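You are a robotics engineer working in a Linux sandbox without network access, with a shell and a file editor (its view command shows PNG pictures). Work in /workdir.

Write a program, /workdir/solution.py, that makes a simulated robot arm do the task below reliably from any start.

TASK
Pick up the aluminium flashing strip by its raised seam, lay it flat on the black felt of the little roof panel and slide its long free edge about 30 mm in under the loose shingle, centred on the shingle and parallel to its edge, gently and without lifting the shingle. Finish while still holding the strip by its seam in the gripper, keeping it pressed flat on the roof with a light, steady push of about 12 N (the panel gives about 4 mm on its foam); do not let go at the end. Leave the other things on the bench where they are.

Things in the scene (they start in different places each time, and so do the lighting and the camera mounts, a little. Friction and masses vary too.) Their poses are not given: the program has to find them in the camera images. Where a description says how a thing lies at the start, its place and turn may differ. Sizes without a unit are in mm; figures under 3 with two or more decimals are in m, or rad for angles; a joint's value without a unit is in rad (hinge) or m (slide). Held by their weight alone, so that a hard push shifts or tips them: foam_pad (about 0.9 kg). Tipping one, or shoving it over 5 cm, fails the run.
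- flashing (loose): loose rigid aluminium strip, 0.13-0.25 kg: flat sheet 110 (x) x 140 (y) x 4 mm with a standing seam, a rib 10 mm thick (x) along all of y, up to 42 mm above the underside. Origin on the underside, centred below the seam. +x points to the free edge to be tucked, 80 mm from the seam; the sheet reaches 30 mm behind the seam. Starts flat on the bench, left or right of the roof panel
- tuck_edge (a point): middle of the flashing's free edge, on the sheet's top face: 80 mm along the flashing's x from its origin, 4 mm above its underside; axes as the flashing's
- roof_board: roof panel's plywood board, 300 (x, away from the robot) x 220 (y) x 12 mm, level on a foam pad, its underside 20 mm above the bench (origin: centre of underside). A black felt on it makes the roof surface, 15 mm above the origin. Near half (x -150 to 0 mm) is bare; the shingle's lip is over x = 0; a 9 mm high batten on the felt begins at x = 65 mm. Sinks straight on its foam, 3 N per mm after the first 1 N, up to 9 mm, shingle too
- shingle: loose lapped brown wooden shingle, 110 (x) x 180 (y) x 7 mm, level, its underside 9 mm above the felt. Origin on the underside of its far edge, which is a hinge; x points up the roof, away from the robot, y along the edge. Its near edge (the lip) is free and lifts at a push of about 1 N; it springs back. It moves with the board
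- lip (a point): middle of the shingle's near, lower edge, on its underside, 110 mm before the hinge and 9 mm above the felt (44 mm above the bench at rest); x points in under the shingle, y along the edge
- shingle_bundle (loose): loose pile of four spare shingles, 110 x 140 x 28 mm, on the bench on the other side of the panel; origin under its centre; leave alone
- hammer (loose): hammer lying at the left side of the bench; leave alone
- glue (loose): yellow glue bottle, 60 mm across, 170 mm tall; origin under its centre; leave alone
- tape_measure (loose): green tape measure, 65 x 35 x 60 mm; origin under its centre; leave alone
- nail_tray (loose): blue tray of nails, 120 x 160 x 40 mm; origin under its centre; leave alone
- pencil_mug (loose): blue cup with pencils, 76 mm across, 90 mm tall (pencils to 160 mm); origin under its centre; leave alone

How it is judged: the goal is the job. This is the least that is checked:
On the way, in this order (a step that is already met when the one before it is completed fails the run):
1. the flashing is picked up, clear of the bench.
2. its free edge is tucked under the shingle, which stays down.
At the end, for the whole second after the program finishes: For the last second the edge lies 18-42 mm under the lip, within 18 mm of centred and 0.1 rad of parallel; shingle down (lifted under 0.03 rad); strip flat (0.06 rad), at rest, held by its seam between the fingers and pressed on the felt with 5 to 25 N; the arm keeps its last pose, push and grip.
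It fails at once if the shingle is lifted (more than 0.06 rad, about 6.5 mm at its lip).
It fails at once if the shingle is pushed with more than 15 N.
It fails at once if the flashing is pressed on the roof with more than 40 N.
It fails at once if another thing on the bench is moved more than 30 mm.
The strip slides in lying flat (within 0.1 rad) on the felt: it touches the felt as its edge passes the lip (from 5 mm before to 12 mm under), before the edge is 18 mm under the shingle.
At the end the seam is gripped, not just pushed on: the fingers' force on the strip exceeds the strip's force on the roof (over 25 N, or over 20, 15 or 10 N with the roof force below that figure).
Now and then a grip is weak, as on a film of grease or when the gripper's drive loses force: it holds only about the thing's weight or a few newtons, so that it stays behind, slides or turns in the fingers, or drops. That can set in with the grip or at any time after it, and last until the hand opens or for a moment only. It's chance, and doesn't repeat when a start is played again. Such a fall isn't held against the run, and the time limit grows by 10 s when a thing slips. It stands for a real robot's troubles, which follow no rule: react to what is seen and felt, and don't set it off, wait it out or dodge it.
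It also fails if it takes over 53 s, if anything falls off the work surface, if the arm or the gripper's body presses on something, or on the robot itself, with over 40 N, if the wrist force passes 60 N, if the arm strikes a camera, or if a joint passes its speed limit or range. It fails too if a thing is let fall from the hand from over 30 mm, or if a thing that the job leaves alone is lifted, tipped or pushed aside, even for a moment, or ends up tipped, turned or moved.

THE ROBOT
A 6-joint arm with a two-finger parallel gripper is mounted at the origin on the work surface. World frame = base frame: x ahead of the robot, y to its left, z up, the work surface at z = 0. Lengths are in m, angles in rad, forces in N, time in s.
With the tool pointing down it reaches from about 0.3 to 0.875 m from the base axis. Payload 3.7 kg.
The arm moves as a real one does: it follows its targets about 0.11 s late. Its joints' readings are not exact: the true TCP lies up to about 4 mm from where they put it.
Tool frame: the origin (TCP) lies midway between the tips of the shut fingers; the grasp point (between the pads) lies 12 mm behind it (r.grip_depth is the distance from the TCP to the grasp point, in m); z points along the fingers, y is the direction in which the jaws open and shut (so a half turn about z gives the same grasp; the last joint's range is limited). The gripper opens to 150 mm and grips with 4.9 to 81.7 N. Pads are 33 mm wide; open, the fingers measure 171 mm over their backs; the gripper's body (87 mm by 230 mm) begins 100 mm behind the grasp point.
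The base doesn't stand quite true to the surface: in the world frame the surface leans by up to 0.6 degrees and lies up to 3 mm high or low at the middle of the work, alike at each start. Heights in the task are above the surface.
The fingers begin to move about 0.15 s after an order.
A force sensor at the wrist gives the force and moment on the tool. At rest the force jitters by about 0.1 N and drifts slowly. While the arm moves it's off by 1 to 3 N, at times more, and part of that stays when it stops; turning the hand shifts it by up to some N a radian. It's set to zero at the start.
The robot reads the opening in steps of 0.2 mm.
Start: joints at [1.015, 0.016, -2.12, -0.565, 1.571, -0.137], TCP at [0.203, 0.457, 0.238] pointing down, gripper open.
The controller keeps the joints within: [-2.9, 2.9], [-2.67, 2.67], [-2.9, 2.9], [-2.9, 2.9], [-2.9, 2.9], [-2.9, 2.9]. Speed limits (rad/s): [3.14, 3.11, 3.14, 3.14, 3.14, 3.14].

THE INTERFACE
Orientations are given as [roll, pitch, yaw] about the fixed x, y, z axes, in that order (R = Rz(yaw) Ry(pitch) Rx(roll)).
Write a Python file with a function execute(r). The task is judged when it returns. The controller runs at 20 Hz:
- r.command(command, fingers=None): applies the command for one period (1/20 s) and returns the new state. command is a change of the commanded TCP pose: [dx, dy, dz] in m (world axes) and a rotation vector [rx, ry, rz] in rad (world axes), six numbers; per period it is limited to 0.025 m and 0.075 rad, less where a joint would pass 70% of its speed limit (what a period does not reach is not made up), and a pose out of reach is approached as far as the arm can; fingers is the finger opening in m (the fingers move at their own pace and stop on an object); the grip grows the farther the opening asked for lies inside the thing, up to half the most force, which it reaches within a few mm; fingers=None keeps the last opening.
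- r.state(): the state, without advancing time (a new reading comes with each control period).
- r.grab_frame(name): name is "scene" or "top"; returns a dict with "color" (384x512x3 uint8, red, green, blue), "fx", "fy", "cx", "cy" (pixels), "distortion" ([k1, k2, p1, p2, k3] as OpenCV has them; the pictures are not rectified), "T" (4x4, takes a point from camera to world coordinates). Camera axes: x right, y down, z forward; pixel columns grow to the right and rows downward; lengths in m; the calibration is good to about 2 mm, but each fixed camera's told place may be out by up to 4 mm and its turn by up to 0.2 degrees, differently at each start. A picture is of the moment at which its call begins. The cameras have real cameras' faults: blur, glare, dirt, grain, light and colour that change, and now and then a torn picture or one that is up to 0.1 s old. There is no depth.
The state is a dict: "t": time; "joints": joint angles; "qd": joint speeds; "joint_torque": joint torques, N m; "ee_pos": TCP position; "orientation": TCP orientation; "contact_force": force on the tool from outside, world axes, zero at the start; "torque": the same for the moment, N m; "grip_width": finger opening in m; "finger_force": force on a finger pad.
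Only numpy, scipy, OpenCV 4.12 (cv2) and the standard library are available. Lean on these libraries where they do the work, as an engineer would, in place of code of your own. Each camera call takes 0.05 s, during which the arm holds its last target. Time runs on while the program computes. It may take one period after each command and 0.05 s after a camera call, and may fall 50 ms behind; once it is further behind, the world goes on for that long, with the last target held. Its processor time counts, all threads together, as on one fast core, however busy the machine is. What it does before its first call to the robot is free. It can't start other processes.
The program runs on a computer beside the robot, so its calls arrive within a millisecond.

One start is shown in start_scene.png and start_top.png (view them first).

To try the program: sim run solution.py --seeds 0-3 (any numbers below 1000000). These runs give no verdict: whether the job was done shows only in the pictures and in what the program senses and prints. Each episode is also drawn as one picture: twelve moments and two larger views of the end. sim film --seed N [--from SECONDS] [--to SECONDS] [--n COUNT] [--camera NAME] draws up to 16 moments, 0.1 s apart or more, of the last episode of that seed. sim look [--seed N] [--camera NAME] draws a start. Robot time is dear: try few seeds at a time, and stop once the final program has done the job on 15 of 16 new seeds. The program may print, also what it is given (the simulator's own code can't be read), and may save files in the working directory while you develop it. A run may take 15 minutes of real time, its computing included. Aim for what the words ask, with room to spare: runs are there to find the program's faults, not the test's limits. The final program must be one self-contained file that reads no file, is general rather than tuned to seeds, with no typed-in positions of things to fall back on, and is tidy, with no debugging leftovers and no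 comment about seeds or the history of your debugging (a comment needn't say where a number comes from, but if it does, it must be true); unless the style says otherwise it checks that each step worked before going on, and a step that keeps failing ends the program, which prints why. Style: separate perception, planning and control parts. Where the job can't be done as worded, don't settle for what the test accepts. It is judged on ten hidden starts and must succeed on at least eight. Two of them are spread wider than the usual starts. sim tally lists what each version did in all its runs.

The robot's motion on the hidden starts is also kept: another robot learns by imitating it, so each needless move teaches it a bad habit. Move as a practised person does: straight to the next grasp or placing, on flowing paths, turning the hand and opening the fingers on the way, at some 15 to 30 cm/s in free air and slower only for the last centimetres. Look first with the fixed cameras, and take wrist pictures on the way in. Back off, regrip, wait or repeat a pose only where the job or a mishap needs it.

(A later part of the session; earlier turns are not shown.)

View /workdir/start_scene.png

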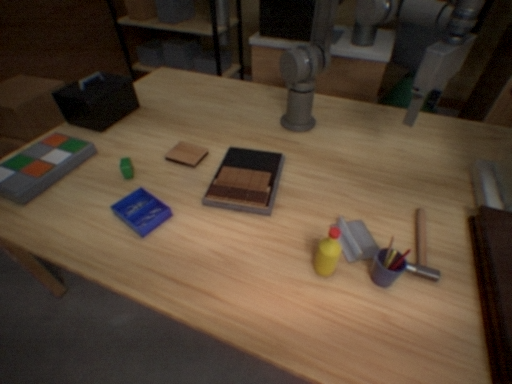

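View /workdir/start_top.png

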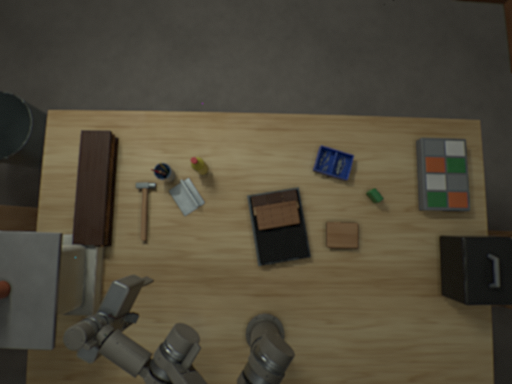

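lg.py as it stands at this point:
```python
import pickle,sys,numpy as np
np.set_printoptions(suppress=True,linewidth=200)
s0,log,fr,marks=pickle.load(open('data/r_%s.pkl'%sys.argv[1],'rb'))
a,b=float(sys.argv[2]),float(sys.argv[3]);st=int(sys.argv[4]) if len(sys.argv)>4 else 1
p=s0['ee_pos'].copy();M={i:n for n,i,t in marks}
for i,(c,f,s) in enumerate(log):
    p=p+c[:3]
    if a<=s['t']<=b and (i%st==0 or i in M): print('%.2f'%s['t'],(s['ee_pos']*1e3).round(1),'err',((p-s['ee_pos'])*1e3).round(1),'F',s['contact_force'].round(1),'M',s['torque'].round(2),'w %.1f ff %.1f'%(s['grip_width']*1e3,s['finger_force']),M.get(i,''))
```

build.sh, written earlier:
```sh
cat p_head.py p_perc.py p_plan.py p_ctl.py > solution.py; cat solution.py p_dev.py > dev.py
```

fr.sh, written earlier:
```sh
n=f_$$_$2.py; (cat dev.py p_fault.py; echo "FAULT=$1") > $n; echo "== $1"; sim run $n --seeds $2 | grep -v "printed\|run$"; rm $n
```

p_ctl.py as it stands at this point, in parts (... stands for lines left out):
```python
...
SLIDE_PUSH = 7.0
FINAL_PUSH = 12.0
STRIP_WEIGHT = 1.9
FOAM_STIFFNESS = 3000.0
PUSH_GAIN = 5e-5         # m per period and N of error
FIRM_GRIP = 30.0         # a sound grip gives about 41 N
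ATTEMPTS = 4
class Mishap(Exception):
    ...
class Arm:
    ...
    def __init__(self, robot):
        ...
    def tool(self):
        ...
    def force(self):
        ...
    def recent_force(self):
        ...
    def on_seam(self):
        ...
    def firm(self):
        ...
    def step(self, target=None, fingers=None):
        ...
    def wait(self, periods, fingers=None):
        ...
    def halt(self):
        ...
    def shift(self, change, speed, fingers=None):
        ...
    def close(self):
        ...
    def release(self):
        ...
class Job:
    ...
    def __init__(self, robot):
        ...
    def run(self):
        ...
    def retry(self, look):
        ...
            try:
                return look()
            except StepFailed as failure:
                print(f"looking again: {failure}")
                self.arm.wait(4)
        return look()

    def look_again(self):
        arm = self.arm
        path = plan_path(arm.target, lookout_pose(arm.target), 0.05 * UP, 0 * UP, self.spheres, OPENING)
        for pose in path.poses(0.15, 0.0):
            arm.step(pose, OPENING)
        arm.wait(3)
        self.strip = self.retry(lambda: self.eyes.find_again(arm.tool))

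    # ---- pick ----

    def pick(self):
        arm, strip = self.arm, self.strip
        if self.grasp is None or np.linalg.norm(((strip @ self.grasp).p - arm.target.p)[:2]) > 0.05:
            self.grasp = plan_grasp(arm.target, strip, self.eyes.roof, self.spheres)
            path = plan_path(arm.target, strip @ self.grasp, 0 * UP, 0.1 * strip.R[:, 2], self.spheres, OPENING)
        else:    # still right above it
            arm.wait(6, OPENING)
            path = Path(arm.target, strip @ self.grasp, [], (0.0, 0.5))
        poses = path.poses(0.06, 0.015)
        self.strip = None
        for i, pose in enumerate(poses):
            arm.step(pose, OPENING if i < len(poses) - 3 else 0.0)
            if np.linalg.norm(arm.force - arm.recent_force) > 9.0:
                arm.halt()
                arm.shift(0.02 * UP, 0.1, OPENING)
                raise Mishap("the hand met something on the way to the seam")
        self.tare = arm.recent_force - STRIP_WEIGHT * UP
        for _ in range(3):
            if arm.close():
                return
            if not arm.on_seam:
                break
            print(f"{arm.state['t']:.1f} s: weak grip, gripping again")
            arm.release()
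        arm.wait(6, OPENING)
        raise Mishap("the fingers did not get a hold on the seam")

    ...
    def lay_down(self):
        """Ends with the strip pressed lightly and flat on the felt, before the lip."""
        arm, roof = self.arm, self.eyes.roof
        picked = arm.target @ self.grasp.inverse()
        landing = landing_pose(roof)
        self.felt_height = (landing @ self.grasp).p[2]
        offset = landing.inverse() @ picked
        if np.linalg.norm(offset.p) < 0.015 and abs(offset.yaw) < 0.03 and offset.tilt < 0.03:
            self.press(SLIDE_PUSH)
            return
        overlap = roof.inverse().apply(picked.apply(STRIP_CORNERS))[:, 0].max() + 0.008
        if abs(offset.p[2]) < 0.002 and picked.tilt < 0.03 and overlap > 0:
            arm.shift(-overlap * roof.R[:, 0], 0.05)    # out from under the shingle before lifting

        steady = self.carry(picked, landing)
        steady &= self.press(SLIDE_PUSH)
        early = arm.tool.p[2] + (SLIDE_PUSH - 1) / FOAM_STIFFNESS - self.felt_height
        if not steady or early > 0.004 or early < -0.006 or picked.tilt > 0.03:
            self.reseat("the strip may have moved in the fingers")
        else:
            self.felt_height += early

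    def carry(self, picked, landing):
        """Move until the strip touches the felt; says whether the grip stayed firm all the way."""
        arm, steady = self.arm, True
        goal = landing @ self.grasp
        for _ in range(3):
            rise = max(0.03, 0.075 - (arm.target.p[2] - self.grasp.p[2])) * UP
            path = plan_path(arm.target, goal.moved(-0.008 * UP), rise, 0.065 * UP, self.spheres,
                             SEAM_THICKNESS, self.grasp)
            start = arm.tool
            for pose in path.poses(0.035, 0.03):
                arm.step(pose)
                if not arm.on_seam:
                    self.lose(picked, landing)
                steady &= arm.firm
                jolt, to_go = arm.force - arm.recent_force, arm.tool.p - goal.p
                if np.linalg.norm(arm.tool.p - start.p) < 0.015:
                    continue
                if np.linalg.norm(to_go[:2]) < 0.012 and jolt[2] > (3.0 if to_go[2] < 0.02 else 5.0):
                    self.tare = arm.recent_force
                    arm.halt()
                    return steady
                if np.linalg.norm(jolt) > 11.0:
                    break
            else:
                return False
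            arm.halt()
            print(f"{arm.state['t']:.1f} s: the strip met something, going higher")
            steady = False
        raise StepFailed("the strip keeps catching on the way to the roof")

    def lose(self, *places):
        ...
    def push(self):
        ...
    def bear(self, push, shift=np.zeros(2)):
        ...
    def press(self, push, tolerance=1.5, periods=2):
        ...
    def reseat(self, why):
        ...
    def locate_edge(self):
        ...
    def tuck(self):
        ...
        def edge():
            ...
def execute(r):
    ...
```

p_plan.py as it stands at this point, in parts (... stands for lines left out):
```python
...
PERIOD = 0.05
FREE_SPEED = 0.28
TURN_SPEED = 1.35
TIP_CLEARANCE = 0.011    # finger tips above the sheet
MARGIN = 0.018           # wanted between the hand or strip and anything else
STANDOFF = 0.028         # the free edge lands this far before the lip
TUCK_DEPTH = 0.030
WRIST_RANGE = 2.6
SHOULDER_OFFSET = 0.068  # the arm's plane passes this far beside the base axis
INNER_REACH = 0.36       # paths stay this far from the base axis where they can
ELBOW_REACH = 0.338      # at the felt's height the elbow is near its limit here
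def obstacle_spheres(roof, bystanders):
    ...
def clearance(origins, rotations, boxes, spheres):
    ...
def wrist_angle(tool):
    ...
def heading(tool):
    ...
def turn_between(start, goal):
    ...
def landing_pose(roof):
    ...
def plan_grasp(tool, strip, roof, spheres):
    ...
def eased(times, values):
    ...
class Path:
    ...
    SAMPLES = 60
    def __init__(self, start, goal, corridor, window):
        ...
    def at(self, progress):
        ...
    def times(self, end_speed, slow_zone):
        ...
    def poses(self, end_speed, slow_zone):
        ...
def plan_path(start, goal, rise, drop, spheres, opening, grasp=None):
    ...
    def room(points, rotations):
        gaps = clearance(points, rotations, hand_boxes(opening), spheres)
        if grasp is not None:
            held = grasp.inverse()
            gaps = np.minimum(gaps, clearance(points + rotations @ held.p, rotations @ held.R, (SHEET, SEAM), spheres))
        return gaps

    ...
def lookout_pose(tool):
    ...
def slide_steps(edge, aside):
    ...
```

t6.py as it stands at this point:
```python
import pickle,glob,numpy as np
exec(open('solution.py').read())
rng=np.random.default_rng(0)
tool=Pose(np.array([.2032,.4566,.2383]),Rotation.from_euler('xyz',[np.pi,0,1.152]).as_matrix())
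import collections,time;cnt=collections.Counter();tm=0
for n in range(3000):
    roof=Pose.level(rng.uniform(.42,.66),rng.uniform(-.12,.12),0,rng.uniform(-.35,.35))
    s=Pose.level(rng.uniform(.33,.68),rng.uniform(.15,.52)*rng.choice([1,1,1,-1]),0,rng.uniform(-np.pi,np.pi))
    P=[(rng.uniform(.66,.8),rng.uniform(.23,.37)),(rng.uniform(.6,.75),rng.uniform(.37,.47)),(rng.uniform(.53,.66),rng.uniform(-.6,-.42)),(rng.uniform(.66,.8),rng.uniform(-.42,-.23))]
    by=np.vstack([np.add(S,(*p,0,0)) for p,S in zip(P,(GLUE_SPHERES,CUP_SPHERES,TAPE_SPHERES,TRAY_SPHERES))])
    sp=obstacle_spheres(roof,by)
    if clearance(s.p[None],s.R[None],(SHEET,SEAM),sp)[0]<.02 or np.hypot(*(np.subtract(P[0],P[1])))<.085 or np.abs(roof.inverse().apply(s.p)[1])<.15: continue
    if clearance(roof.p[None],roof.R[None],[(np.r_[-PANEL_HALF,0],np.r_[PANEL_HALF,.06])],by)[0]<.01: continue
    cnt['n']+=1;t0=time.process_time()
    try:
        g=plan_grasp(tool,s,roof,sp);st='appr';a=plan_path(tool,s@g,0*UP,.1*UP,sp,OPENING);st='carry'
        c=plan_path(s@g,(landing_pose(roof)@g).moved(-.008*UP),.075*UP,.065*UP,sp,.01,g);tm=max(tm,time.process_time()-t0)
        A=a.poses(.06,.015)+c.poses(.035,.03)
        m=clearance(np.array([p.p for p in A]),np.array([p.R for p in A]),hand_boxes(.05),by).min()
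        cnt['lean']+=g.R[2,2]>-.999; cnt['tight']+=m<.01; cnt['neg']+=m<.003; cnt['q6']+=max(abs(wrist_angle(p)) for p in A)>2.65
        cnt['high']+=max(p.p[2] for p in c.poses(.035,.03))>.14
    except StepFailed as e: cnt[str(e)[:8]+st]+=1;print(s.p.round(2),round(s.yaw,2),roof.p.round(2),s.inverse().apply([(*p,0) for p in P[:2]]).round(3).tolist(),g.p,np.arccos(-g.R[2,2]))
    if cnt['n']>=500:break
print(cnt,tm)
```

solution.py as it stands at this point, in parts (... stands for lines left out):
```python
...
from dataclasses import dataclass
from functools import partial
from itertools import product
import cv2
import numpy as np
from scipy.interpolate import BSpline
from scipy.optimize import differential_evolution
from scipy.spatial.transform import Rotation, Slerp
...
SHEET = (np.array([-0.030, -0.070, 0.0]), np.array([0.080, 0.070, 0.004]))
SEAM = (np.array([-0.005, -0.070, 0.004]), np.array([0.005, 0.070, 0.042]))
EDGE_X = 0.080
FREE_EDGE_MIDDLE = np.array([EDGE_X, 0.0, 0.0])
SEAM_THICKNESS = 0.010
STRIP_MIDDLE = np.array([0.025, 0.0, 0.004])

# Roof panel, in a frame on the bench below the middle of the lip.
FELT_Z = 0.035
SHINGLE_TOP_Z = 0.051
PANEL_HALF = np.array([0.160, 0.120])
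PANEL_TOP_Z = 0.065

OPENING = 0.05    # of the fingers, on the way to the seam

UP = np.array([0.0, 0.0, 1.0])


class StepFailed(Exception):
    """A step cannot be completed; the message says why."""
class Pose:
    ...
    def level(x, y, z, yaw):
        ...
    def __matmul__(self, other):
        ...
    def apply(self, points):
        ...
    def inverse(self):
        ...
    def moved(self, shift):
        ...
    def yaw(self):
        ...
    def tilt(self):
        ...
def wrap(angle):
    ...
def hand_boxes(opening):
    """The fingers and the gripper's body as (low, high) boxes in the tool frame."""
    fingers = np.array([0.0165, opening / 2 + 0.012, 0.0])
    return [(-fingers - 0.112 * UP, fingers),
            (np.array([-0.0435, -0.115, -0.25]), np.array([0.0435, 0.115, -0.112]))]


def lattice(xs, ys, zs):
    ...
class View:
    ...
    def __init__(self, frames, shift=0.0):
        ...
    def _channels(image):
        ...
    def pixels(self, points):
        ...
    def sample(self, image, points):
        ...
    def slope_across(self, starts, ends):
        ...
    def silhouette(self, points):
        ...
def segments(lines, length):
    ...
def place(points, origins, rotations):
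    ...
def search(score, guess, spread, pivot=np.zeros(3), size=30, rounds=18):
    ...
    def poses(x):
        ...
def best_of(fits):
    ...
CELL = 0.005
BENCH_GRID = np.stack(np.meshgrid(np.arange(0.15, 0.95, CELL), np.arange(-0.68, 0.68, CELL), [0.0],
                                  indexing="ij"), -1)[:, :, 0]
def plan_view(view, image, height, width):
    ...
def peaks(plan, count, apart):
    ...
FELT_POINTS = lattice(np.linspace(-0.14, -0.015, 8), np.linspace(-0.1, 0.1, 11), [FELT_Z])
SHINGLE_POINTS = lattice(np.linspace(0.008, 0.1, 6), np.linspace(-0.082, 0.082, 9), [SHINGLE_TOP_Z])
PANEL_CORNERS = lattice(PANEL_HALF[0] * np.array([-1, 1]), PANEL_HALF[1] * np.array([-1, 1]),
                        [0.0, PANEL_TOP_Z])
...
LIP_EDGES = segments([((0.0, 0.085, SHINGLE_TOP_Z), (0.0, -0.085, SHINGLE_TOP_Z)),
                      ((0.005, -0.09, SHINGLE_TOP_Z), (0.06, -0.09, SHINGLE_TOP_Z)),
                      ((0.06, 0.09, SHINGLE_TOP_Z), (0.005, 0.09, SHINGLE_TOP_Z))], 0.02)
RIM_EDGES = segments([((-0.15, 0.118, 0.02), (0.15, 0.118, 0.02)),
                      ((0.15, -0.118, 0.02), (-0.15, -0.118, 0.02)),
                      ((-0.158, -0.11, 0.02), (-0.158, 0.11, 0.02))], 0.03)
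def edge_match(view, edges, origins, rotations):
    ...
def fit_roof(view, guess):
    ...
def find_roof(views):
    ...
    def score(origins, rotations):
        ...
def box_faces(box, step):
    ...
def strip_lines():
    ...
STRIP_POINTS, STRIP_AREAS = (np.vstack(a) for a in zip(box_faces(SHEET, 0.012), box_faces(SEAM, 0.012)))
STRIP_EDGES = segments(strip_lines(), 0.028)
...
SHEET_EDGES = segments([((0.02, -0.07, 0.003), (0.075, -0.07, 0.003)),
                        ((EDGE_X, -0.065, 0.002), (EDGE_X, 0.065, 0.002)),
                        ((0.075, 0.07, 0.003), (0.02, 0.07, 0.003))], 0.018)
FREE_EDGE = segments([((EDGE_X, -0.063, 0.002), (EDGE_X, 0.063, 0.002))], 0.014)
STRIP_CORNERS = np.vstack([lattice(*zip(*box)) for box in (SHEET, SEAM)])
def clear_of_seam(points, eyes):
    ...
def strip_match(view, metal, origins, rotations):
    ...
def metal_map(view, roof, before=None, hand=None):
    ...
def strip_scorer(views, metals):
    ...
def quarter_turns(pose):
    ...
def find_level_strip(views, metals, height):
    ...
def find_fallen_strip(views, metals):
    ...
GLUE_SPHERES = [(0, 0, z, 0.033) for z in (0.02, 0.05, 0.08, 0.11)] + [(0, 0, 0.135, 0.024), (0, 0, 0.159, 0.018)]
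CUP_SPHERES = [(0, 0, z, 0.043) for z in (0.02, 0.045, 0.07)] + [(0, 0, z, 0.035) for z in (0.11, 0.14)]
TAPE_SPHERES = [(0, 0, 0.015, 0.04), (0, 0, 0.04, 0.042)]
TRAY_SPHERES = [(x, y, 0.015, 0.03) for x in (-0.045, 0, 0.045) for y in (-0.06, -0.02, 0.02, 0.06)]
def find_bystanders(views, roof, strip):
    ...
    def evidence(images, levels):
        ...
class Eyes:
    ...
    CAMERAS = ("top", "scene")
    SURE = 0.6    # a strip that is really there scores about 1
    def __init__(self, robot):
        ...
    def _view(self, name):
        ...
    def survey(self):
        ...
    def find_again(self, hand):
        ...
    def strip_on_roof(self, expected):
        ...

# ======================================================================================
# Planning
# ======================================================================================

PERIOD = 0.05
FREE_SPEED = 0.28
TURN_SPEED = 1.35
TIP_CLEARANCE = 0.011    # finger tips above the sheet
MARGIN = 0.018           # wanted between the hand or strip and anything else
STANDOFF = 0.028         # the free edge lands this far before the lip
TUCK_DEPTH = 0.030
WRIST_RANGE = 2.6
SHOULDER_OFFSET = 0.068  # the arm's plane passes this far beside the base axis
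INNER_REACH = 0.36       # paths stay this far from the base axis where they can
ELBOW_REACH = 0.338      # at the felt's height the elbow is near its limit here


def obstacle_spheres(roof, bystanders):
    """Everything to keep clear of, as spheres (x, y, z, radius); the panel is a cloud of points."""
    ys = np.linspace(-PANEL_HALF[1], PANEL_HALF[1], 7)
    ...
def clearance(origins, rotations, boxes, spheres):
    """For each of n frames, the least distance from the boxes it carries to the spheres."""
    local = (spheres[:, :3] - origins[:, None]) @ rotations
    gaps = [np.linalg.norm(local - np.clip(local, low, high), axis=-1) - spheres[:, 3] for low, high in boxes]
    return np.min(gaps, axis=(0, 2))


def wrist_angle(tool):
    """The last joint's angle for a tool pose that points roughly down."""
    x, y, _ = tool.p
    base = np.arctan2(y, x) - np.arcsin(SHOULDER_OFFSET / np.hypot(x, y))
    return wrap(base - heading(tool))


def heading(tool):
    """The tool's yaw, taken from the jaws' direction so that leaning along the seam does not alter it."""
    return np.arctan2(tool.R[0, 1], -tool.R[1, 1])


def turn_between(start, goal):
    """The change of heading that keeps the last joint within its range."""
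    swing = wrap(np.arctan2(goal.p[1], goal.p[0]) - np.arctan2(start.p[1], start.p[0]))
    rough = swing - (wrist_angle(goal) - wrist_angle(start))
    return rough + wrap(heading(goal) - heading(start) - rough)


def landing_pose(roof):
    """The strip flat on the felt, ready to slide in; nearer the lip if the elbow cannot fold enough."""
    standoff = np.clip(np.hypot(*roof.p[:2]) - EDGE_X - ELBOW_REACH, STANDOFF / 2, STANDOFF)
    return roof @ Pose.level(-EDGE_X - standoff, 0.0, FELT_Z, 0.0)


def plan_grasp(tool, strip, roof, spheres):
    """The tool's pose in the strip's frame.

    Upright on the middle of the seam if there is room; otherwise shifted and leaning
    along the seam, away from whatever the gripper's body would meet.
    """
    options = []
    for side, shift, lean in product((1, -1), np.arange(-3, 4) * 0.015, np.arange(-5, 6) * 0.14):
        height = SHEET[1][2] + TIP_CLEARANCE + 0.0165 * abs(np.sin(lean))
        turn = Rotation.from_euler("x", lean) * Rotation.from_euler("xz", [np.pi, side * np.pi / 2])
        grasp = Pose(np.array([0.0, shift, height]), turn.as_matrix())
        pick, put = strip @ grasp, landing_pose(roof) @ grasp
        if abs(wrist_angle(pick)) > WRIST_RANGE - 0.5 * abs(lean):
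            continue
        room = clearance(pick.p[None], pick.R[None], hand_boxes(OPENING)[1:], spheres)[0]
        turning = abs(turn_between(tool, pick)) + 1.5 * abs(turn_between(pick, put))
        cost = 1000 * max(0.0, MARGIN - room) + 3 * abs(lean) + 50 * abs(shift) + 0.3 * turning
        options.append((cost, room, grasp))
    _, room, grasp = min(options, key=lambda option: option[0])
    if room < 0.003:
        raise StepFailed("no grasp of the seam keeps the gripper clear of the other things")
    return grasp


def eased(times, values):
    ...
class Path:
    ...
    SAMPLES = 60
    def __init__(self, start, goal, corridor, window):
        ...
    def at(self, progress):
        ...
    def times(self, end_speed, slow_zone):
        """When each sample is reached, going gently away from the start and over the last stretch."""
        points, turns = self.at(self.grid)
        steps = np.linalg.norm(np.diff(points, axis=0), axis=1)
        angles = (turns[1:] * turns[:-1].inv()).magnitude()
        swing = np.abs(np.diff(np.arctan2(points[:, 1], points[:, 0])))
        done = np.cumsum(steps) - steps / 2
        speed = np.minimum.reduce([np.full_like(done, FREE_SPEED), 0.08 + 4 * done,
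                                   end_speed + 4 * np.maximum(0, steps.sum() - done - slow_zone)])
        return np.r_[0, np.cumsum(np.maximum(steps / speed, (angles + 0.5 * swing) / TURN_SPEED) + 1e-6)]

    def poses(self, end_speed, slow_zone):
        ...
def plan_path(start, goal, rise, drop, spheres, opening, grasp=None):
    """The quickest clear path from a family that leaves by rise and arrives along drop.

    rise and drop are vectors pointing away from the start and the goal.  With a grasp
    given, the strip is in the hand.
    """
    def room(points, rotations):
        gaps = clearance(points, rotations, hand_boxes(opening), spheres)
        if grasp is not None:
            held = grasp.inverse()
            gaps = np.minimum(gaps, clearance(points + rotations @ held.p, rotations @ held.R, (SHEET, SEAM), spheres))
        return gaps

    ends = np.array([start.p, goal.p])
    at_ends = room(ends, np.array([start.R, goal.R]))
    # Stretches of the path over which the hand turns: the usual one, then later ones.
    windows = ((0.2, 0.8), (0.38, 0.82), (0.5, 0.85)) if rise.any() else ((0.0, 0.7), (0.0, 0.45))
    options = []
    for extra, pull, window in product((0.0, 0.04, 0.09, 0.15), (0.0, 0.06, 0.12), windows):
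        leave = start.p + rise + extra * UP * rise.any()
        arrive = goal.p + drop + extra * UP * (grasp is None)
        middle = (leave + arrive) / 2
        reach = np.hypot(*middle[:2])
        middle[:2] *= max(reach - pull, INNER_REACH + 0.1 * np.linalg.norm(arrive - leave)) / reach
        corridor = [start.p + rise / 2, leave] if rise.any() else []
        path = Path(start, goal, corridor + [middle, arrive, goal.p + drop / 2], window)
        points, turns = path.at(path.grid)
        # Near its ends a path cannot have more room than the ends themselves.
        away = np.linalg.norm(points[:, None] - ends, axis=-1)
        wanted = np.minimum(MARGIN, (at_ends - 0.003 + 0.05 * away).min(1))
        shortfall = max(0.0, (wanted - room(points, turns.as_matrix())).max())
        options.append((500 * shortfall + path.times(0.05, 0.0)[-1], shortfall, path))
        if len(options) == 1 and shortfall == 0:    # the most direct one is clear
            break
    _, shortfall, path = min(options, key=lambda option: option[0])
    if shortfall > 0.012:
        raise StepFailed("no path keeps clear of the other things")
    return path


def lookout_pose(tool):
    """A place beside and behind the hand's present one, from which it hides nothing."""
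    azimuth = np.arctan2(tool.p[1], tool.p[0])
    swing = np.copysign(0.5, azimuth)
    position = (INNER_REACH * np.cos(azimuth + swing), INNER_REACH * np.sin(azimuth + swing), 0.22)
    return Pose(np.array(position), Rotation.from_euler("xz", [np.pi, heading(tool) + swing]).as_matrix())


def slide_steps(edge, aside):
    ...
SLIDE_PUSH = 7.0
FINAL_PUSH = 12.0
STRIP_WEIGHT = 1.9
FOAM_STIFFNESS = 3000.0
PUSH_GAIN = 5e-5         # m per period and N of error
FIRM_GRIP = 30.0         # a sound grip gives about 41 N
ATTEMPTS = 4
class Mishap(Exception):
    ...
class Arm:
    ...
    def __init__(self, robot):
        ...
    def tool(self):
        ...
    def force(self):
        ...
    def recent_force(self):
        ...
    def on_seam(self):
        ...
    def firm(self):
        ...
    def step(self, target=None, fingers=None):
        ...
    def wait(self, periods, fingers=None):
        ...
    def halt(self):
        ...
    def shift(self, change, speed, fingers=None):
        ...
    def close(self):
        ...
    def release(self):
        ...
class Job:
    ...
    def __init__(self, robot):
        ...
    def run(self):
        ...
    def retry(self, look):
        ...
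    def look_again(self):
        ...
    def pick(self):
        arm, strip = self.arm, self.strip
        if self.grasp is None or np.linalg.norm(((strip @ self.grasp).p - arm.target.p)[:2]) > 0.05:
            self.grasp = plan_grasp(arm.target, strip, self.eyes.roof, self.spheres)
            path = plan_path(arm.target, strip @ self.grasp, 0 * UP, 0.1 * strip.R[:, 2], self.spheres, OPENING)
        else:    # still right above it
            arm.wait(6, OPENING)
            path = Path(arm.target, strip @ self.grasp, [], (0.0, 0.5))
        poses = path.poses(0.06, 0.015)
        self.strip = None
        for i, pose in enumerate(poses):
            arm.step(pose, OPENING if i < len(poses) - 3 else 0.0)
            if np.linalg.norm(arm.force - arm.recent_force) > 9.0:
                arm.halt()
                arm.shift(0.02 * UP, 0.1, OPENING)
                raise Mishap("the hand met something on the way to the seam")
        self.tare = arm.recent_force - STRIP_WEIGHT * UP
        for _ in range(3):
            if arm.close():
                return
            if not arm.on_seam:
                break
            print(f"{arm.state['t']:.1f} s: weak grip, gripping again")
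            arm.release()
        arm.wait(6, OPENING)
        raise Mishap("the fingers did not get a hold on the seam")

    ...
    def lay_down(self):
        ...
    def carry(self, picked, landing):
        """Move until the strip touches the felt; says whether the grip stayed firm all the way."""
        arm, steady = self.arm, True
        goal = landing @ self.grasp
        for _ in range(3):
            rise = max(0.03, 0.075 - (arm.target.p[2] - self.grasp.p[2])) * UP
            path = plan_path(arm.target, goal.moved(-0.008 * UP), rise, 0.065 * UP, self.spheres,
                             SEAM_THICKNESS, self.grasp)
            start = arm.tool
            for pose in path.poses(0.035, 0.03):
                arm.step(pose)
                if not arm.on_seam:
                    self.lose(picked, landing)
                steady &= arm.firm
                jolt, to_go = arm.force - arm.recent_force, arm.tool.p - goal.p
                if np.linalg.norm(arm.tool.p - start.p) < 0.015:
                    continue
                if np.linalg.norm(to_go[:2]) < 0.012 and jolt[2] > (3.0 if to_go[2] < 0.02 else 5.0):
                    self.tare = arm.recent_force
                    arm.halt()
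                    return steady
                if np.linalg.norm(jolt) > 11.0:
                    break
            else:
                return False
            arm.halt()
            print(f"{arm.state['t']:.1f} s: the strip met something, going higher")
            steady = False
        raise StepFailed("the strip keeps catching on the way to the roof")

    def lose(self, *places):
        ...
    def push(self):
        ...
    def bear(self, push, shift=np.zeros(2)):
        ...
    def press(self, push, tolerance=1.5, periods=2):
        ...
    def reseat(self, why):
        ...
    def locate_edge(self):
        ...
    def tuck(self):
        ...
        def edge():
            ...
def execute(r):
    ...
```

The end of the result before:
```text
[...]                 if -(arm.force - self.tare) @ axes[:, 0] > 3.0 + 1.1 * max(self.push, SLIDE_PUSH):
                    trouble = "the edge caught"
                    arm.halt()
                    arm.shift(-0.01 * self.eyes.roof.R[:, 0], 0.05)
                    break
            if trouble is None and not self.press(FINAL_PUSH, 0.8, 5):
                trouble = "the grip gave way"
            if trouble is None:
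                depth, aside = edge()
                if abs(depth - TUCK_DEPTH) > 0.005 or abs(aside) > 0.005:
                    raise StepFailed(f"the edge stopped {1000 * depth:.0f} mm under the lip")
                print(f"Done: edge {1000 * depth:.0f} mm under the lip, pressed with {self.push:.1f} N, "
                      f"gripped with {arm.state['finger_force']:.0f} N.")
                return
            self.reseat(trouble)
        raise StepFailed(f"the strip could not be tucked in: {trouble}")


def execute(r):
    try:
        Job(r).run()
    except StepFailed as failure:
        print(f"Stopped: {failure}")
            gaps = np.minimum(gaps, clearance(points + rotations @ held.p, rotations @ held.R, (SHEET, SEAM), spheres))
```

```bash
cd /workdir; python3 - <<'E'
s=open('p_ctl.py').read()
s=s.replace(" or early < -0.006","")
s=s.replace('''            start = arm.tool
            for pose in path.poses(0.035, 0.03):''','''            for i, pose in enumerate(path.poses(0.035, 0.03)):''')
s=s.replace('''                if np.linalg.norm(arm.tool.p - start.p) < 0.015:
                    continue
                if np.linalg.norm(to_go[:2]) < 0.012 and''','''                lifting = i < 12    # the force changes as the strip leaves its support
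                if not lifting and np.linalg.norm(to_go[:2]) < 0.012 and''')
s=s.replace("if np.linalg.norm(jolt) > 11.0:","if np.linalg.norm(jolt) > (22.0 if lifting else 11.0):")
s=s.replace('''                if not lifting and np.linalg.norm(to_go[:2]) < 0.012 and jolt[2]''','''                over_felt = not lifting and np.linalg.norm(to_go[:2]) < 0.012
                if over_felt and jolt[2]''')
s=s.replace('''    def look_again(self):
''','''    def look_again(self):
        """Move the hand out of the cameras' way and find the strip."""
''').replace('''    def pick(self):
''','''    def pick(self):
        """Ends with the seam held firmly and the strip still where it lay."""
''')
open('p_ctl.py','w').write(s)
s=open('p_plan.py').read()
s=s.replace("            gaps = np.minimum(gaps, clearance(points + rotations @ held.p, rotations @ held.R, (SHEET, SEAM), spheres))",
"            origins = points + rotations @ held.p\n            gaps = np.minimum(gaps, clearance(origins, rotations @ held.R, (SHEET, SEAM), spheres))")
open('p_plan.py','w').write(s)
E
cat >> p_fault.py <<'E'
def weak(phase,after,width=0.0099):
    st={'n':0,'over':False}
    def f(q,c,fg):
        if q.marks[-1][0]==phase: st['n']+=1
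        if st['n']>after and not st['over']:
            if fg is not None and fg>0.015: st['over']=True; return c,fg
            return c,width
        return c,fg
    return f
E
sh build.sh
sh fr.sh "weak('lay_down',1,0.0108)" 122; sh fr.sh "drop_at(y=0.02,z=0.08)" 103;  sh fr.sh "weak('tuck',36)" 12; sh fr.sh "weak('lay_down',15,0.0102)" 13; sh fr.sh "drop_at(y=0.1)" 14-15
```

```text
== weak('lay_down',1,0.0108)
seed 122: ran (23.95 s, 0.7 s of it while the program computed)
  peaks (forces smoothed over 0.04 s; joint_speed as a share of its limit): {'wrist_N': 11.83, 'joint_speed': 0.63}
    7.8 s: the strip may have moved in the fingers, gripping again
    9.1 s: the seam is no longer between the fingers
    found [0.565 0.267 0.   ] [0.   0.   2.95]
    kin [-27.3   0.1] seen ([-29.1, -3.0], '-0.010') h 1.7
    Done: edge 30 mm under the lip, pressed with 11.4 N, gripped with 41 N.
    T 22.6 lean 0.56 sink 3.9
    log 0397 [('pick', 0.5), ('lay_down', 3.4), ('reseat', 7.8), ('look_again', 9.1), ('pick', 11.5), ('lay_down', 14.8), ('tuck', 19.8)]
seed 122 drawn, picture: /workdir/pics/film_80_122.png
== drop_at(y=0.02,z=0.08)
seed 103: ran (12.05 s, 0.15 s of it while the program computed)
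  peaks (forces smoothed over 0.04 s; joint_speed as a share of its limit): {'wrist_N': 12.22, 'joint_speed': 0.3}
    DROP at [-0.106  0.003  0.078]
    6.3 s: the strip slipped out of the fingers
    kin [-27.6  -0.2] seen ([-30.8, 2.6], '-0.006') h 0.0
    Done: edge 30 mm under the lip, pressed with 11.8 N, gripped with 41 N.
    T 10.8 lean 0.00 sink 3.3
    log 1968 [('pick', 0.5), ('lay_down', 3.5), ('pick', 6.3), ('lay_down', 7.6), ('tuck', 8.1)]
seed 103 drawn, picture: /workdir/pics/film_81_103.png
== weak('tuck',36)
seed 12: ran (13.84 s, 0.14 s of it while the program computed)
  peaks (forces smoothed over 0.04 s; joint_speed as a share of its limit): {'wrist_N': 10.95, 'joint_speed': 0.26}
    kin [-27.5   0.2] seen ([-27.5, -0.7], '-0.001') h 0.3
    9.8 s: the grip gave way, gripping again
    Done: edge 30 mm under the lip, pressed with 11.9 N, gripped with 41 N.
    T 12.5 lean 0.00 sink 3.1
    log 8601 [('pick', 0.4), ('lay_down', 4.6), ('tuck', 7.6), ('reseat', 9.8)]
seed 12 drawn, picture: /workdir/pics/film_82_12.png
== weak('lay_down',15,0.0102)
seed 13: ran (13.05 s, 0.15 s of it while the program computed)
  peaks (forces smoothed over 0.04 s; joint_speed as a share of its limit): {'wrist_N': 12.52, 'joint_speed': 0.5}
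    7.5 s: the strip may have moved in the fingers, gripping again
    kin [-27.3   0.4] seen ([-28.2, -0.3], '-0.009') h 0.0
    Done: edge 30 mm under the lip, pressed with 11.5 N, gripped with 41 N.
    T 11.8 lean 0.00 sink 3.0
    log 1780 [('pick', 0.5), ('lay_down', 4.7), ('reseat', 7.5), ('tuck', 8.9)]
seed 13 drawn, picture: /workdir/pics/film_83_13.png
== drop_at(y=0.1)
seed 14: ran (16.8 s, 0.65 s of it while the program computed)
  peaks (forces smoothed over 0.04 s; joint_speed as a share of its limit): {'wrist_N': 13.01, 'joint_speed': 0.53}
    DROP at [-0.067  0.089  0.102]
    5.8 s: the strip slipped out of the fingers
    found [ 0.448 -0.067  0.035] [0.   0.   0.15]
    kin [-27.7   0. ] seen ([-27.6, -0.4], '0.004') h 1.2
    Done: edge 30 mm under the lip, pressed with 11.9 N, gripped with 41 N.
    T 15.5 lean 0.00 sink 4.0
    log 1240 [('pick', 0.5), ('lay_down', 3.5), ('look_again', 5.8), ('pick', 8.2), ('lay_down', 10.6), ('tuck', 12.8)]
seed 15: ran (17.31 s, 0.66 s of it while the program computed)
  peaks (forces smoothed over 0.04 s; joint_speed as a share of its limit): {'wrist_N': 11.39, 'joint_speed': 0.33}
    DROP at [-0.134  0.094  0.102]
    4.7 s: the strip slipped out of the fingers
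    found [ 0.465 -0.035  0.036] [-0.    0.12 -0.18]
    11.9 s: the strip may have moved in the fingers, gripping again
    kin [-27.2   0.3] seen ([-25.0, -1.3], '-0.011') h 0.0
    Done: edge 30 mm under the lip, pressed with 11.6 N, gripped with 41 N.
    T 16.0 lean 0.00 sink 3.1
    log 3337 [('pick', 0.4), ('lay_down', 3.0), ('look_again', 4.7), ('pick', 7.2), ('lay_down', 9.5), ('reseat', 11.9), ('tuck', 13.4)]
seed 14 drawn, picture: /workdir/pics/film_85_14.png
seed 15 drawn, picture: /workdir/pics/film_85_15.png
```

```bash
cd /workdir; python3 - <<'E'
import pickle,numpy as np
s0,log,fr,marks=pickle.load(open('data/r_0397.pkl','rb'))
Q=np.array([l[2]['qd'] for l in log]);print(np.abs(Q).max(0),[round(log[i][2]['t'],1) for i in np.abs(Q).argmax(0)],np.abs([l[2]['joints'] for l in log]).max(0))
E
python3 lg.py 0397 22.4 23;python3 lg.py 1968 6.0 8.2 2; sim film --seed 122 --from 13.6 --to 16.6 --n 12 --camera scene
```

```text
[1.23776621 0.94405861 1.00075407 1.98187906 0.88227058 1.78459791] [10.2, 9.8, 17.9, 15.6, 2.1, 15.6] [1.01522114 0.90886747 2.64377501 2.524811   2.12601513 2.00251016]
22.40 [505.5 -29.4  56.8] err [-0.2 -0.6 -0.5] F [-5.4  3.2  9.4] M [-0.68  1.15 -0.96] w 9.8 ff 40.9 
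22.45 [505.6 -29.3  56.8] err [-0.2 -0.7 -0.5] F [-5.2  3.3  9.7] M [-0.7   1.14 -0.98] w 9.8 ff 40.9 
22.50 [505.6 -29.3  56.7] err [-0.2 -0.7 -0.5] F [-5.5  3.1  9.7] M [-0.72  1.16 -0.97] w 9.8 ff 40.9 
22.55 [505.6 -29.3  56.7] err [-0.2 -0.7 -0.5] F [-5.5  2.9  9.7] M [-0.73  1.18 -0.99] w 9.8 ff 40.9 
22.60 [505.6 -29.4  56.7] err [-0.3 -0.6 -0.5] F [-5.6  3.1  9.9] M [-0.73  1.21 -0.97] w 9.8 ff 40.9 
22.65 [505.6 -29.4  56.6] err [-0.3 -0.6 -0.5] F [-5.5  3.2  9.8] M [-0.74  1.19 -0.98] w 9.8 ff 40.9 
6.00 [ 396.3 -108.2   88.4] err [-3.3 -4.9 -8.5] F [-0.4 -0.3 -1.4] M [-0.11  0.09 -0.01] w 9.8 ff 40.8 
6.10 [ 393.6 -112.3   81.4] err [-1.6 -2.5 -6.7] F [-0.6 -0.6 -1.8] M [-0.08  0.08 -0.02] w 9.8 ff 40.8 
6.20 [ 392.4 -113.9   75.8] err [-0.8 -1.6 -5. ] F [-1.2  0.3 -1.6] M [-0.07  0.09 -0.01] w 9.8 ff 40.8 
6.30 [ 392.2 -114.9   71.7] err [-0.8 -1.2 -4.4] F [-0.9 -0.2 -1.8] M [-0.05  0.06 -0.02] w 9.8 ff 40.8 
6.40 [ 392.3 -115.6   68.3] err [-1.  -0.6 -2.8] F [-0.3 -0.3 -0.3] M [-0.03  0.03  0.  ] w 20.8 ff 0.0 pick
6.50 [ 391.4 -115.6   65.8] err [-0.1 -0.6 -0.3] F [-0.6 -0.  -0.4] M [-0.03  0.05 -0.01] w 28.8 ff 0.0 
6.60 [ 391.6 -115.9   65.9] err [-0.3 -0.3 -0.3] F [-1.  -0.3 -0.1] M [-0.06  0.04 -0.01] w 33.7 ff 0.0 
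6.70 [ 391.6 -116.    65.9] err [-0.3 -0.2 -0.5] F [-0.8 -0.3  0.2] M [-0.05  0.05  0.01] w 46.8 ff 0.0 
6.80 [ 391.9 -116.2   66.1] err [-0.7 -0.1 -2.9] F [-1.  -0.3  0.5] M [-0.04  0.02 -0.  ] w 49.6 ff 0.0 
6.90 [ 392.2 -116.5   64.2] err [-1.1  0.  -6.1] F [-0.4 -0.1  0.4] M [-0.05  0.03 -0.01] w 50.0 ff 0.0 
7.00 [ 391.8 -116.6   58.8] err [-0.8 -0.1 -6.1] F [-0.2 -0.7 -0.1] M [-0.05  0.03 -0.02] w 50.0 ff 0.0 
7.10 [ 390.7 -116.4   52.8] err [ 0.2 -0.4 -2.5] F [-0.8  0.4 -0.4] M [-0.04  0.03  0.  ] w 50.0 ff 0.0 
7.20 [ 390.2 -116.3   49.6] err [ 0.7 -0.5  0.4] F [-0.9 -0.2 -0.5] M [-0.05  0.04 -0.01] w 50.0 ff 0.0 
7.30 [ 390.7 -116.5   49.7] err [ 0.3 -0.3  0.3] F [-0.5 -0.1  0. ] M [-0.06  0.02  0.  ] w 39.0 ff 0.0 
7.40 [ 390.8 -116.6   49.8] err [ 0.1 -0.2  0.2] F [-0.6  0.  -0.1] M [-0.06  0.03 -0.02] w 22.1 ff 0.0 
7.50 [ 390.9 -116.7   49.9] err [ 0.1 -0.2  0.1] F [-1.3 -0.   0.4] M [ 0.04  0.1  -0.  ] w 9.8 ff 40.8 
7.60 [ 391.  -116.7   50.1] err [ 0.  -0.2 -0.1] F [-0.9 -0.1 -1.5] M [-0.02  0.05  0.  ] w 9.8 ff 40.8 
7.65 [ 391.  -116.7   50.1] err [-0.  -0.2 -0.4] F [-0.5 -0.2 -1.5] M [-0.06  0.04 -0.01] w 9.8 ff 40.8 lay_down
7.70 [ 391.  -116.7   50.1] err [-0.  -0.1 -0.7] F [-0.8 -0.4 -1.8] M [-0.02  0.08 -0.02] w 9.8 ff 40.8 
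7.80 [ 391.4 -116.9   50.3] err [-0.4  0.1 -1.6] F [-0.4 -0.  -1.1] M [-0.05  0.04 -0.03] w 9.8 ff 40.8 
7.90 [ 391.4 -116.9   49.6] err [-0.5  0.1 -1.4] F [-2.2 -0.1  2.3] M [0.12 0.35 0.02] w 9.8 ff 40.8 
8.00 [ 391.4 -116.9   48.9] err [-0.4  0.1 -1. ] F [-2.  -0.4  3.8] M [0.1  0.38 0.01] w 9.8 ff 40.8 
picture: /workdir/pics/part_0_122.png
```

View /workdir/pics/part_0_122.png

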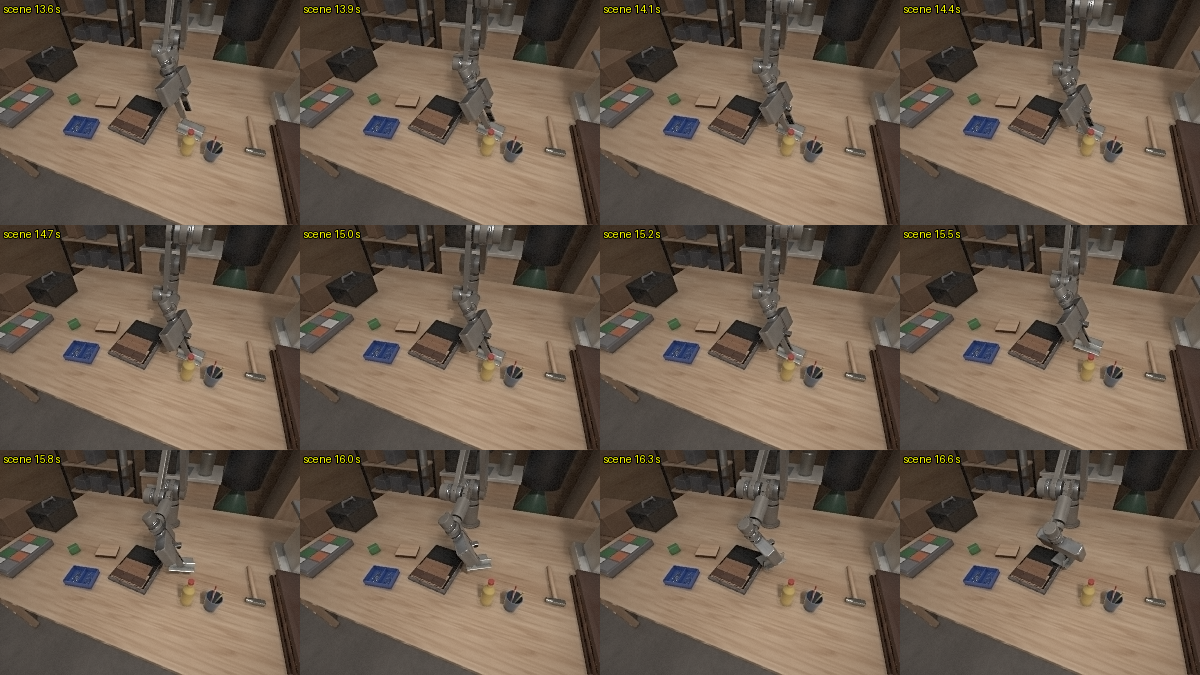

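```bash
cd /workdir; cat > t9.py <<'E'
import pickle,glob,numpy as np
from scipy.optimize import least_squares
from scipy.spatial.transform import Rotation
np.set_printoptions(suppress=True,precision=4)
D=[l[2] for f in glob.glob('data/r_*.pkl') for l in pickle.load(open(f,'rb'))[1][::3]]
P=np.array([d['ee_pos'] for d in D]);J=np.array([d['joints'] for d in D]);R=Rotation.from_euler('xyz',[d['orientation'] for d in D]).as_matrix()
def ik(x,P,R):
    a,b,L,d5,off,sx,sz,o2=x
    z=R[:,:,2];W=P-L*z
    q1=np.arctan2(W[:,1],W[:,0])-np.arcsin(off/np.hypot(W[:,0],W[:,1]))
    out=np.c_[np.cos(q1),np.sin(q1),0*q1];side=np.c_[-np.sin(q1),np.cos(q1),0*q1]
    ph=np.arctan2((z*out).sum(1),-z[:,2])
    u=(W*out).sum(1)-d5*np.cos(ph)-sx;v=W[:,2]-d5*np.sin(ph)-sz
    el=np.arccos(np.clip((u*u+v*v-a*a-b*b)/(2*a*b),-1,1))
    q2=np.arctan2(u,v)-np.arctan2(b*np.sin(el),a+b*np.cos(el))+o2
    q4=np.pi/2-ph-q2-el
    q5=np.arccos((z*side).sum(1))
    q6=np.arctan2(-(R[:,:,0]*side).sum(1),-(R[:,:,1]*side).sum(1))
    return np.c_[q1,q2,-el,q4,q5,q6]
s=least_squares(lambda x:(ik(x,P,R)-J)[:,:4].ravel(),[.41,.33,.3,.1,.068,.1,.3,0]);print(s.x,np.abs(ik(s.x,P,R)-J).max(0));print(np.c_[ik(s.x,P,R),J][::200])
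E
python3 t9.py
```

```text
[ 0.4156  0.3268  0.2768  0.2126  0.0682 -0.      0.2746  0.    ] [0.     0.     0.     0.     1.1157 0.    ]
[[ 1.0152  0.016  -2.1196 -0.5643  1.5708 -0.1368  1.0152  0.016  -2.1196
  -0.5643  1.5708 -0.1368]
 [-0.202   0.4801 -2.4395 -1.3495  1.57   -1.6407 -0.202   0.4801 -2.4395
  -1.3495  1.5716 -1.6407]
 [ 0.9887 -0.0019 -2.1436 -0.5713  1.5708 -0.1657  0.9887 -0.0019 -2.1436
  -0.5713  1.5708 -0.1657]
 [ 0.7794 -0.0817 -2.2844 -0.6321  1.5708 -0.3709  0.7794 -0.0817 -2.2844
  -0.6321  1.5708 -0.3709]
 [ 0.3573  0.7772 -1.7979 -1.0055  1.5709  0.1976  0.3573  0.7772 -1.7979
  -1.0055  1.5707  0.1976]
 [ 0.1114  0.452  -2.4339 -1.1734  2.1133 -1.3002  0.1114  0.452  -2.4339
  -1.1734  1.0283 -1.3002]
 [-0.0412  0.4951 -2.391  -1.3156  1.5701 -1.4461 -0.0412  0.4951 -2.391
  -1.3156  1.5715 -1.4461]
 [-0.542   0.3159 -2.4243 -0.8033  1.1385  0.8322 -0.542   0.3159 -2.4243
  -0.8033  2.0031  0.8322]
 [ 0.8735  0.1208 -2.1007 -0.6507  1.5708 -0.2311  0.8735  0.1208 -2.1007
  -0.6507  1.5708 -0.2311]]
```

```bash
cd /workdir; python3 - <<'E'
s=open('p_plan.py').read()
s=s.replace("WRIST_RANGE = 2.6\nSHOULDER_OFFSET = 0.068  # the arm's plane passes this far beside the base axis\n","JOINT_SPEED = 1.6\nJOINT_RANGE = np.array([2.75, 2.5, 2.89, 2.8, 2.75, 2.75])\n")
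s=s.replace("TURN_SPEED = 1.35","TURN_SPEED = 1.3")
i=s.index("def wrist_angle"); j=s.index("def heading")
s=s[:i]+'''def joint_angles(points, rotations):
    """The arm's joints, elbow up, for n tool poses.  Link lengths are fitted to its readings."""
    shoulder_height, upper_arm, forearm, wrist, hand, sideways = 0.2746, 0.4156, 0.3268, 0.2126, 0.2768, 0.0682
    x, y, z = (points - hand * rotations[:, :, 2]).T
    base = np.arctan2(y, x) - np.arcsin(np.minimum(1.0, sideways / np.hypot(x, y)))
    local = Rotation.from_euler("z", -base[:, None]).as_matrix() @ rotations
    pitch = np.arctan2(local[:, 0, 2], -local[:, 2, 2])
    out = x * np.cos(base) + y * np.sin(base) - wrist * np.cos(pitch)
    up = z - shoulder_height - wrist * np.sin(pitch)
    bend = np.arccos(np.clip((out**2 + up**2 - upper_arm**2 - forearm**2) / (2 * upper_arm * forearm), -1, 1))
    shoulder = np.arctan2(out, up) - np.arctan2(forearm * np.sin(bend), upper_arm + forearm * np.cos(bend))
    return np.c_[base, shoulder, -bend, np.pi / 2 - pitch - shoulder - bend, np.arccos(-local[:, 1, 2]),
                 np.arctan2(-local[:, 1, 0], -local[:, 1, 1])]


def joints_at(*tools):
    return joint_angles(np.array([t.p for t in tools]), np.array([t.R for t in tools]))


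def overreach(joints):
    """How far the joints go beyond their range, or the elbow towards being straight."""
    return max(0.0, (np.abs(joints) - JOINT_RANGE).max(), joints[:, 2].max() + 0.3)


'''+s[j:]
s=s.replace('''    swing = wrap(np.arctan2(goal.p[1], goal.p[0]) - np.arctan2(start.p[1], start.p[0]))
    rough = swing - (wrist_angle(goal) - wrist_angle(start))
''','''    change = np.diff(joints_at(start, goal), axis=0)[0]
    rough = change[0] - change[5]
''')
i=s.index("def plan_grasp"); j=s.index("def eased")
s=s[:i]+'''def ranked_grasps(tool, strip, roof, spheres):
    """Tool poses in the strip's frame, best first.

    Upright on the middle of the seam if there is room; otherwise shifted and leaning
    along the seam, away from whatever the gripper's body would meet.
    """
    options, landing = [], landing_pose(roof)
    for side, shift, lean in product((1, -1), np.arange(-3, 4) * 0.015, np.arange(-5, 6) * 0.14):
        height = SHEET[1][2] + TIP_CLEARANCE + PAD_HALF_WIDTH * abs(np.sin(lean))
        turn = Rotation.from_euler("xzx", [np.pi, side * np.pi / 2, lean])
        grasp = Pose(np.array([0.0, shift, height]), turn.as_matrix())
        pick = strip @ grasp
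        room = clearance(pick.p[None], pick.R[None], hand_boxes(OPENING)[1:], spheres)[0]
        joints = joints_at(tool, pick, landing @ grasp)
        if room > 0.003 and overreach(joints[1:]) < 0.02:
            turning = np.abs(np.diff(joints[:, 5])) @ (0.3, 0.45)
            options.append((1000 * max(0.0, MARGIN - room) + 3 * abs(lean) + 50 * abs(shift) + turning, grasp))
    return [grasp for _, grasp in sorted(options, key=lambda option: option[0])]


'''+s[j:]
s=s.replace('''        swing = np.abs(np.diff(np.arctan2(points[:, 1], points[:, 0])))
''','''        joints = np.abs(wrap(np.diff(joint_angles(points, turns.as_matrix()), axis=0))).max(1)
''').replace("return np.r_[0, np.cumsum(np.maximum(steps / speed, (angles + 0.5 * swing) / TURN_SPEED) + 1e-6)]",
"spans = np.maximum.reduce([steps / speed, angles / TURN_SPEED, joints / JOINT_SPEED])\n        return np.r_[0, np.cumsum(spans + 1e-6)]")
s=s.replace('''        shortfall = max(0.0, (wanted - room(points, turns.as_matrix())).max())
''','''        shortfall = max(0.0, (wanted - room(points, turns.as_matrix())).max(),
                        0.4 * overreach(joint_angles(points, turns.as_matrix())))
''')
s=s.replace("(0.0, 0.06, 0.12), windows)","(0.0, 0.06, 0.12, -0.08), windows)")
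s=s.replace('''no path keeps clear of the other things''','''no path stays within reach and clear of the other things''')
s=s.replace('''def lookout_pose''','''def plan_carry(tool, grasp, roof, spheres):
    """From a tool pose holding the strip to a little below the felt, so that contact ends the move."""
    rise = max(0.03, 0.075 - (tool.p[2] - grasp.p[2])) * UP
    goal = (landing_pose(roof) @ grasp).moved(-0.008 * UP)
    return plan_path(tool, goal, rise, 0.065 * UP, spheres, SEAM_THICKNESS, grasp)


def plan_pick(tool, strip, roof, spheres):
    """The best grasp that can be both reached and carried to the roof, and the path to it."""
    for grasp in ranked_grasps(tool, strip, roof, spheres)[:12]:
        try:
            plan_carry(strip @ grasp, grasp, roof, spheres)
            return grasp, plan_path(tool, strip @ grasp, 0 * UP, 0.1 * strip.R[:, 2], spheres, OPENING)
        except StepFailed:
            continue
    raise StepFailed("no grasp of the seam is within reach and clear of the other things")


def lookout_pose''')
open('p_plan.py','w').write(s)
h=open('p_head.py').read().replace("OPENING = 0.05    # of the fingers, on the way to the seam","# Gripper.\nPAD_HALF_WIDTH = 0.0165\nOPENING = 0.05    # of the fingers, on the way to the seam").replace("np.array([0.0165,","np.array([PAD_HALF_WIDTH,");open('p_head.py','w').write(h)
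s=open('p_ctl.py').read()
s=s.replace('''            self.grasp = plan_grasp(arm.target, strip, self.eyes.roof, self.spheres)
            path = plan_path(arm.target, strip @ self.grasp, 0 * UP, 0.1 * strip.R[:, 2], self.spheres, OPENING)
''','''            self.grasp, path = plan_pick(arm.target, strip, self.eyes.roof, self.spheres)
''')
i=s.index("            rise = max(0.03"); j=s.index("            for i, pose in enumerate(path.poses(0.035")
s=s[:i]+"            path = plan_carry(arm.target, self.grasp, self.eyes.roof, self.spheres)\n"+s[j:]
s=s.replace('''                if not arm.on_seam:
                    self.lose(picked, landing)''','''                slack = slack + 1 if arm.state["finger_force"] < 0.2 else 0
                if not arm.on_seam or slack > 3:
                    self.lose(picked, landing)''').replace("arm, steady = self.arm, True","arm, steady, slack = self.arm, True, 0")
open('p_ctl.py','w').write(s)
t=open('t6.py').read()
i=t.index("        g=plan_grasp"); j=t.index("        A=a.poses")
t=t[:i]+"        st='';g,a=plan_pick(tool,s,roof,sp);c=plan_carry(s@g,g,roof,sp);tm=max(tm,time.process_time()-t0)\n"+t[j:]
t=t.replace("cnt['q6']+=max(abs(wrist_angle(p)) for p in A)>2.65","Q=joints_at(*A);cnt['lim']+=np.abs(Q).max()>2.895;vm=max(vm,np.abs(np.diff(Q,axis=0)).max()*20);qm=np.maximum(qm,np.abs(Q).max(0))").replace("tm=0","tm=vm=qm=0").replace("print(cnt,tm)","print(cnt,tm,vm,qm)").replace(",g.p,np.arccos(-g.R[2,2]))",")").replace("uniform(.42,.66)","uniform(.43,.66)")
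open('t6.py','w').write(t)
E
sh build.sh; OMP_NUM_THREADS=1 OPENBLAS_NUM_THREADS=1 python3 t6.py
python3 - <<'E'
import pickle,glob,numpy as np
exec(open('/workdir/solution.py').read())
D=[l[2] for f in glob.glob('/workdir/data/r_*.pkl') for l in pickle.load(open(f,'rb'))[1][::3]]
print(np.abs(joint_angles(np.array([d['ee_pos'] for d in D]),Rotation.from_euler('xyz',[d['orientation'] for d in D]).as_matrix())-[d['joints'] for d in D]).max(0))
E
```

```text
[0.65 0.51 0.  ] 0.93 [ 0.52 -0.11  0.  ] [[-0.112, -0.242, 0.0], [-0.095, -0.044, 0.0]]
[0.66 0.5  0.  ] 1.89 [ 0.59 -0.09  0.  ] [[-0.236, 0.049, 0.0], [-0.103, 0.005, 0.0]]
Counter({'n': 500, 'lean': np.int64(41), 'lim': np.int64(5), 'high': np.int64(3), 'no grasp': 2, 'tight': np.int64(0), 'neg': np.int64(0)}) 0.28233750700000027 1.8241512095043233 [1.10707861 1.26422286 2.89760622 2.76298548 2.27078568 2.48628733]
[6.97602720e-05 4.36435481e-04 2.59681651e-04 5.20517999e-04
 2.58095543e-05 8.07650211e-05]
```

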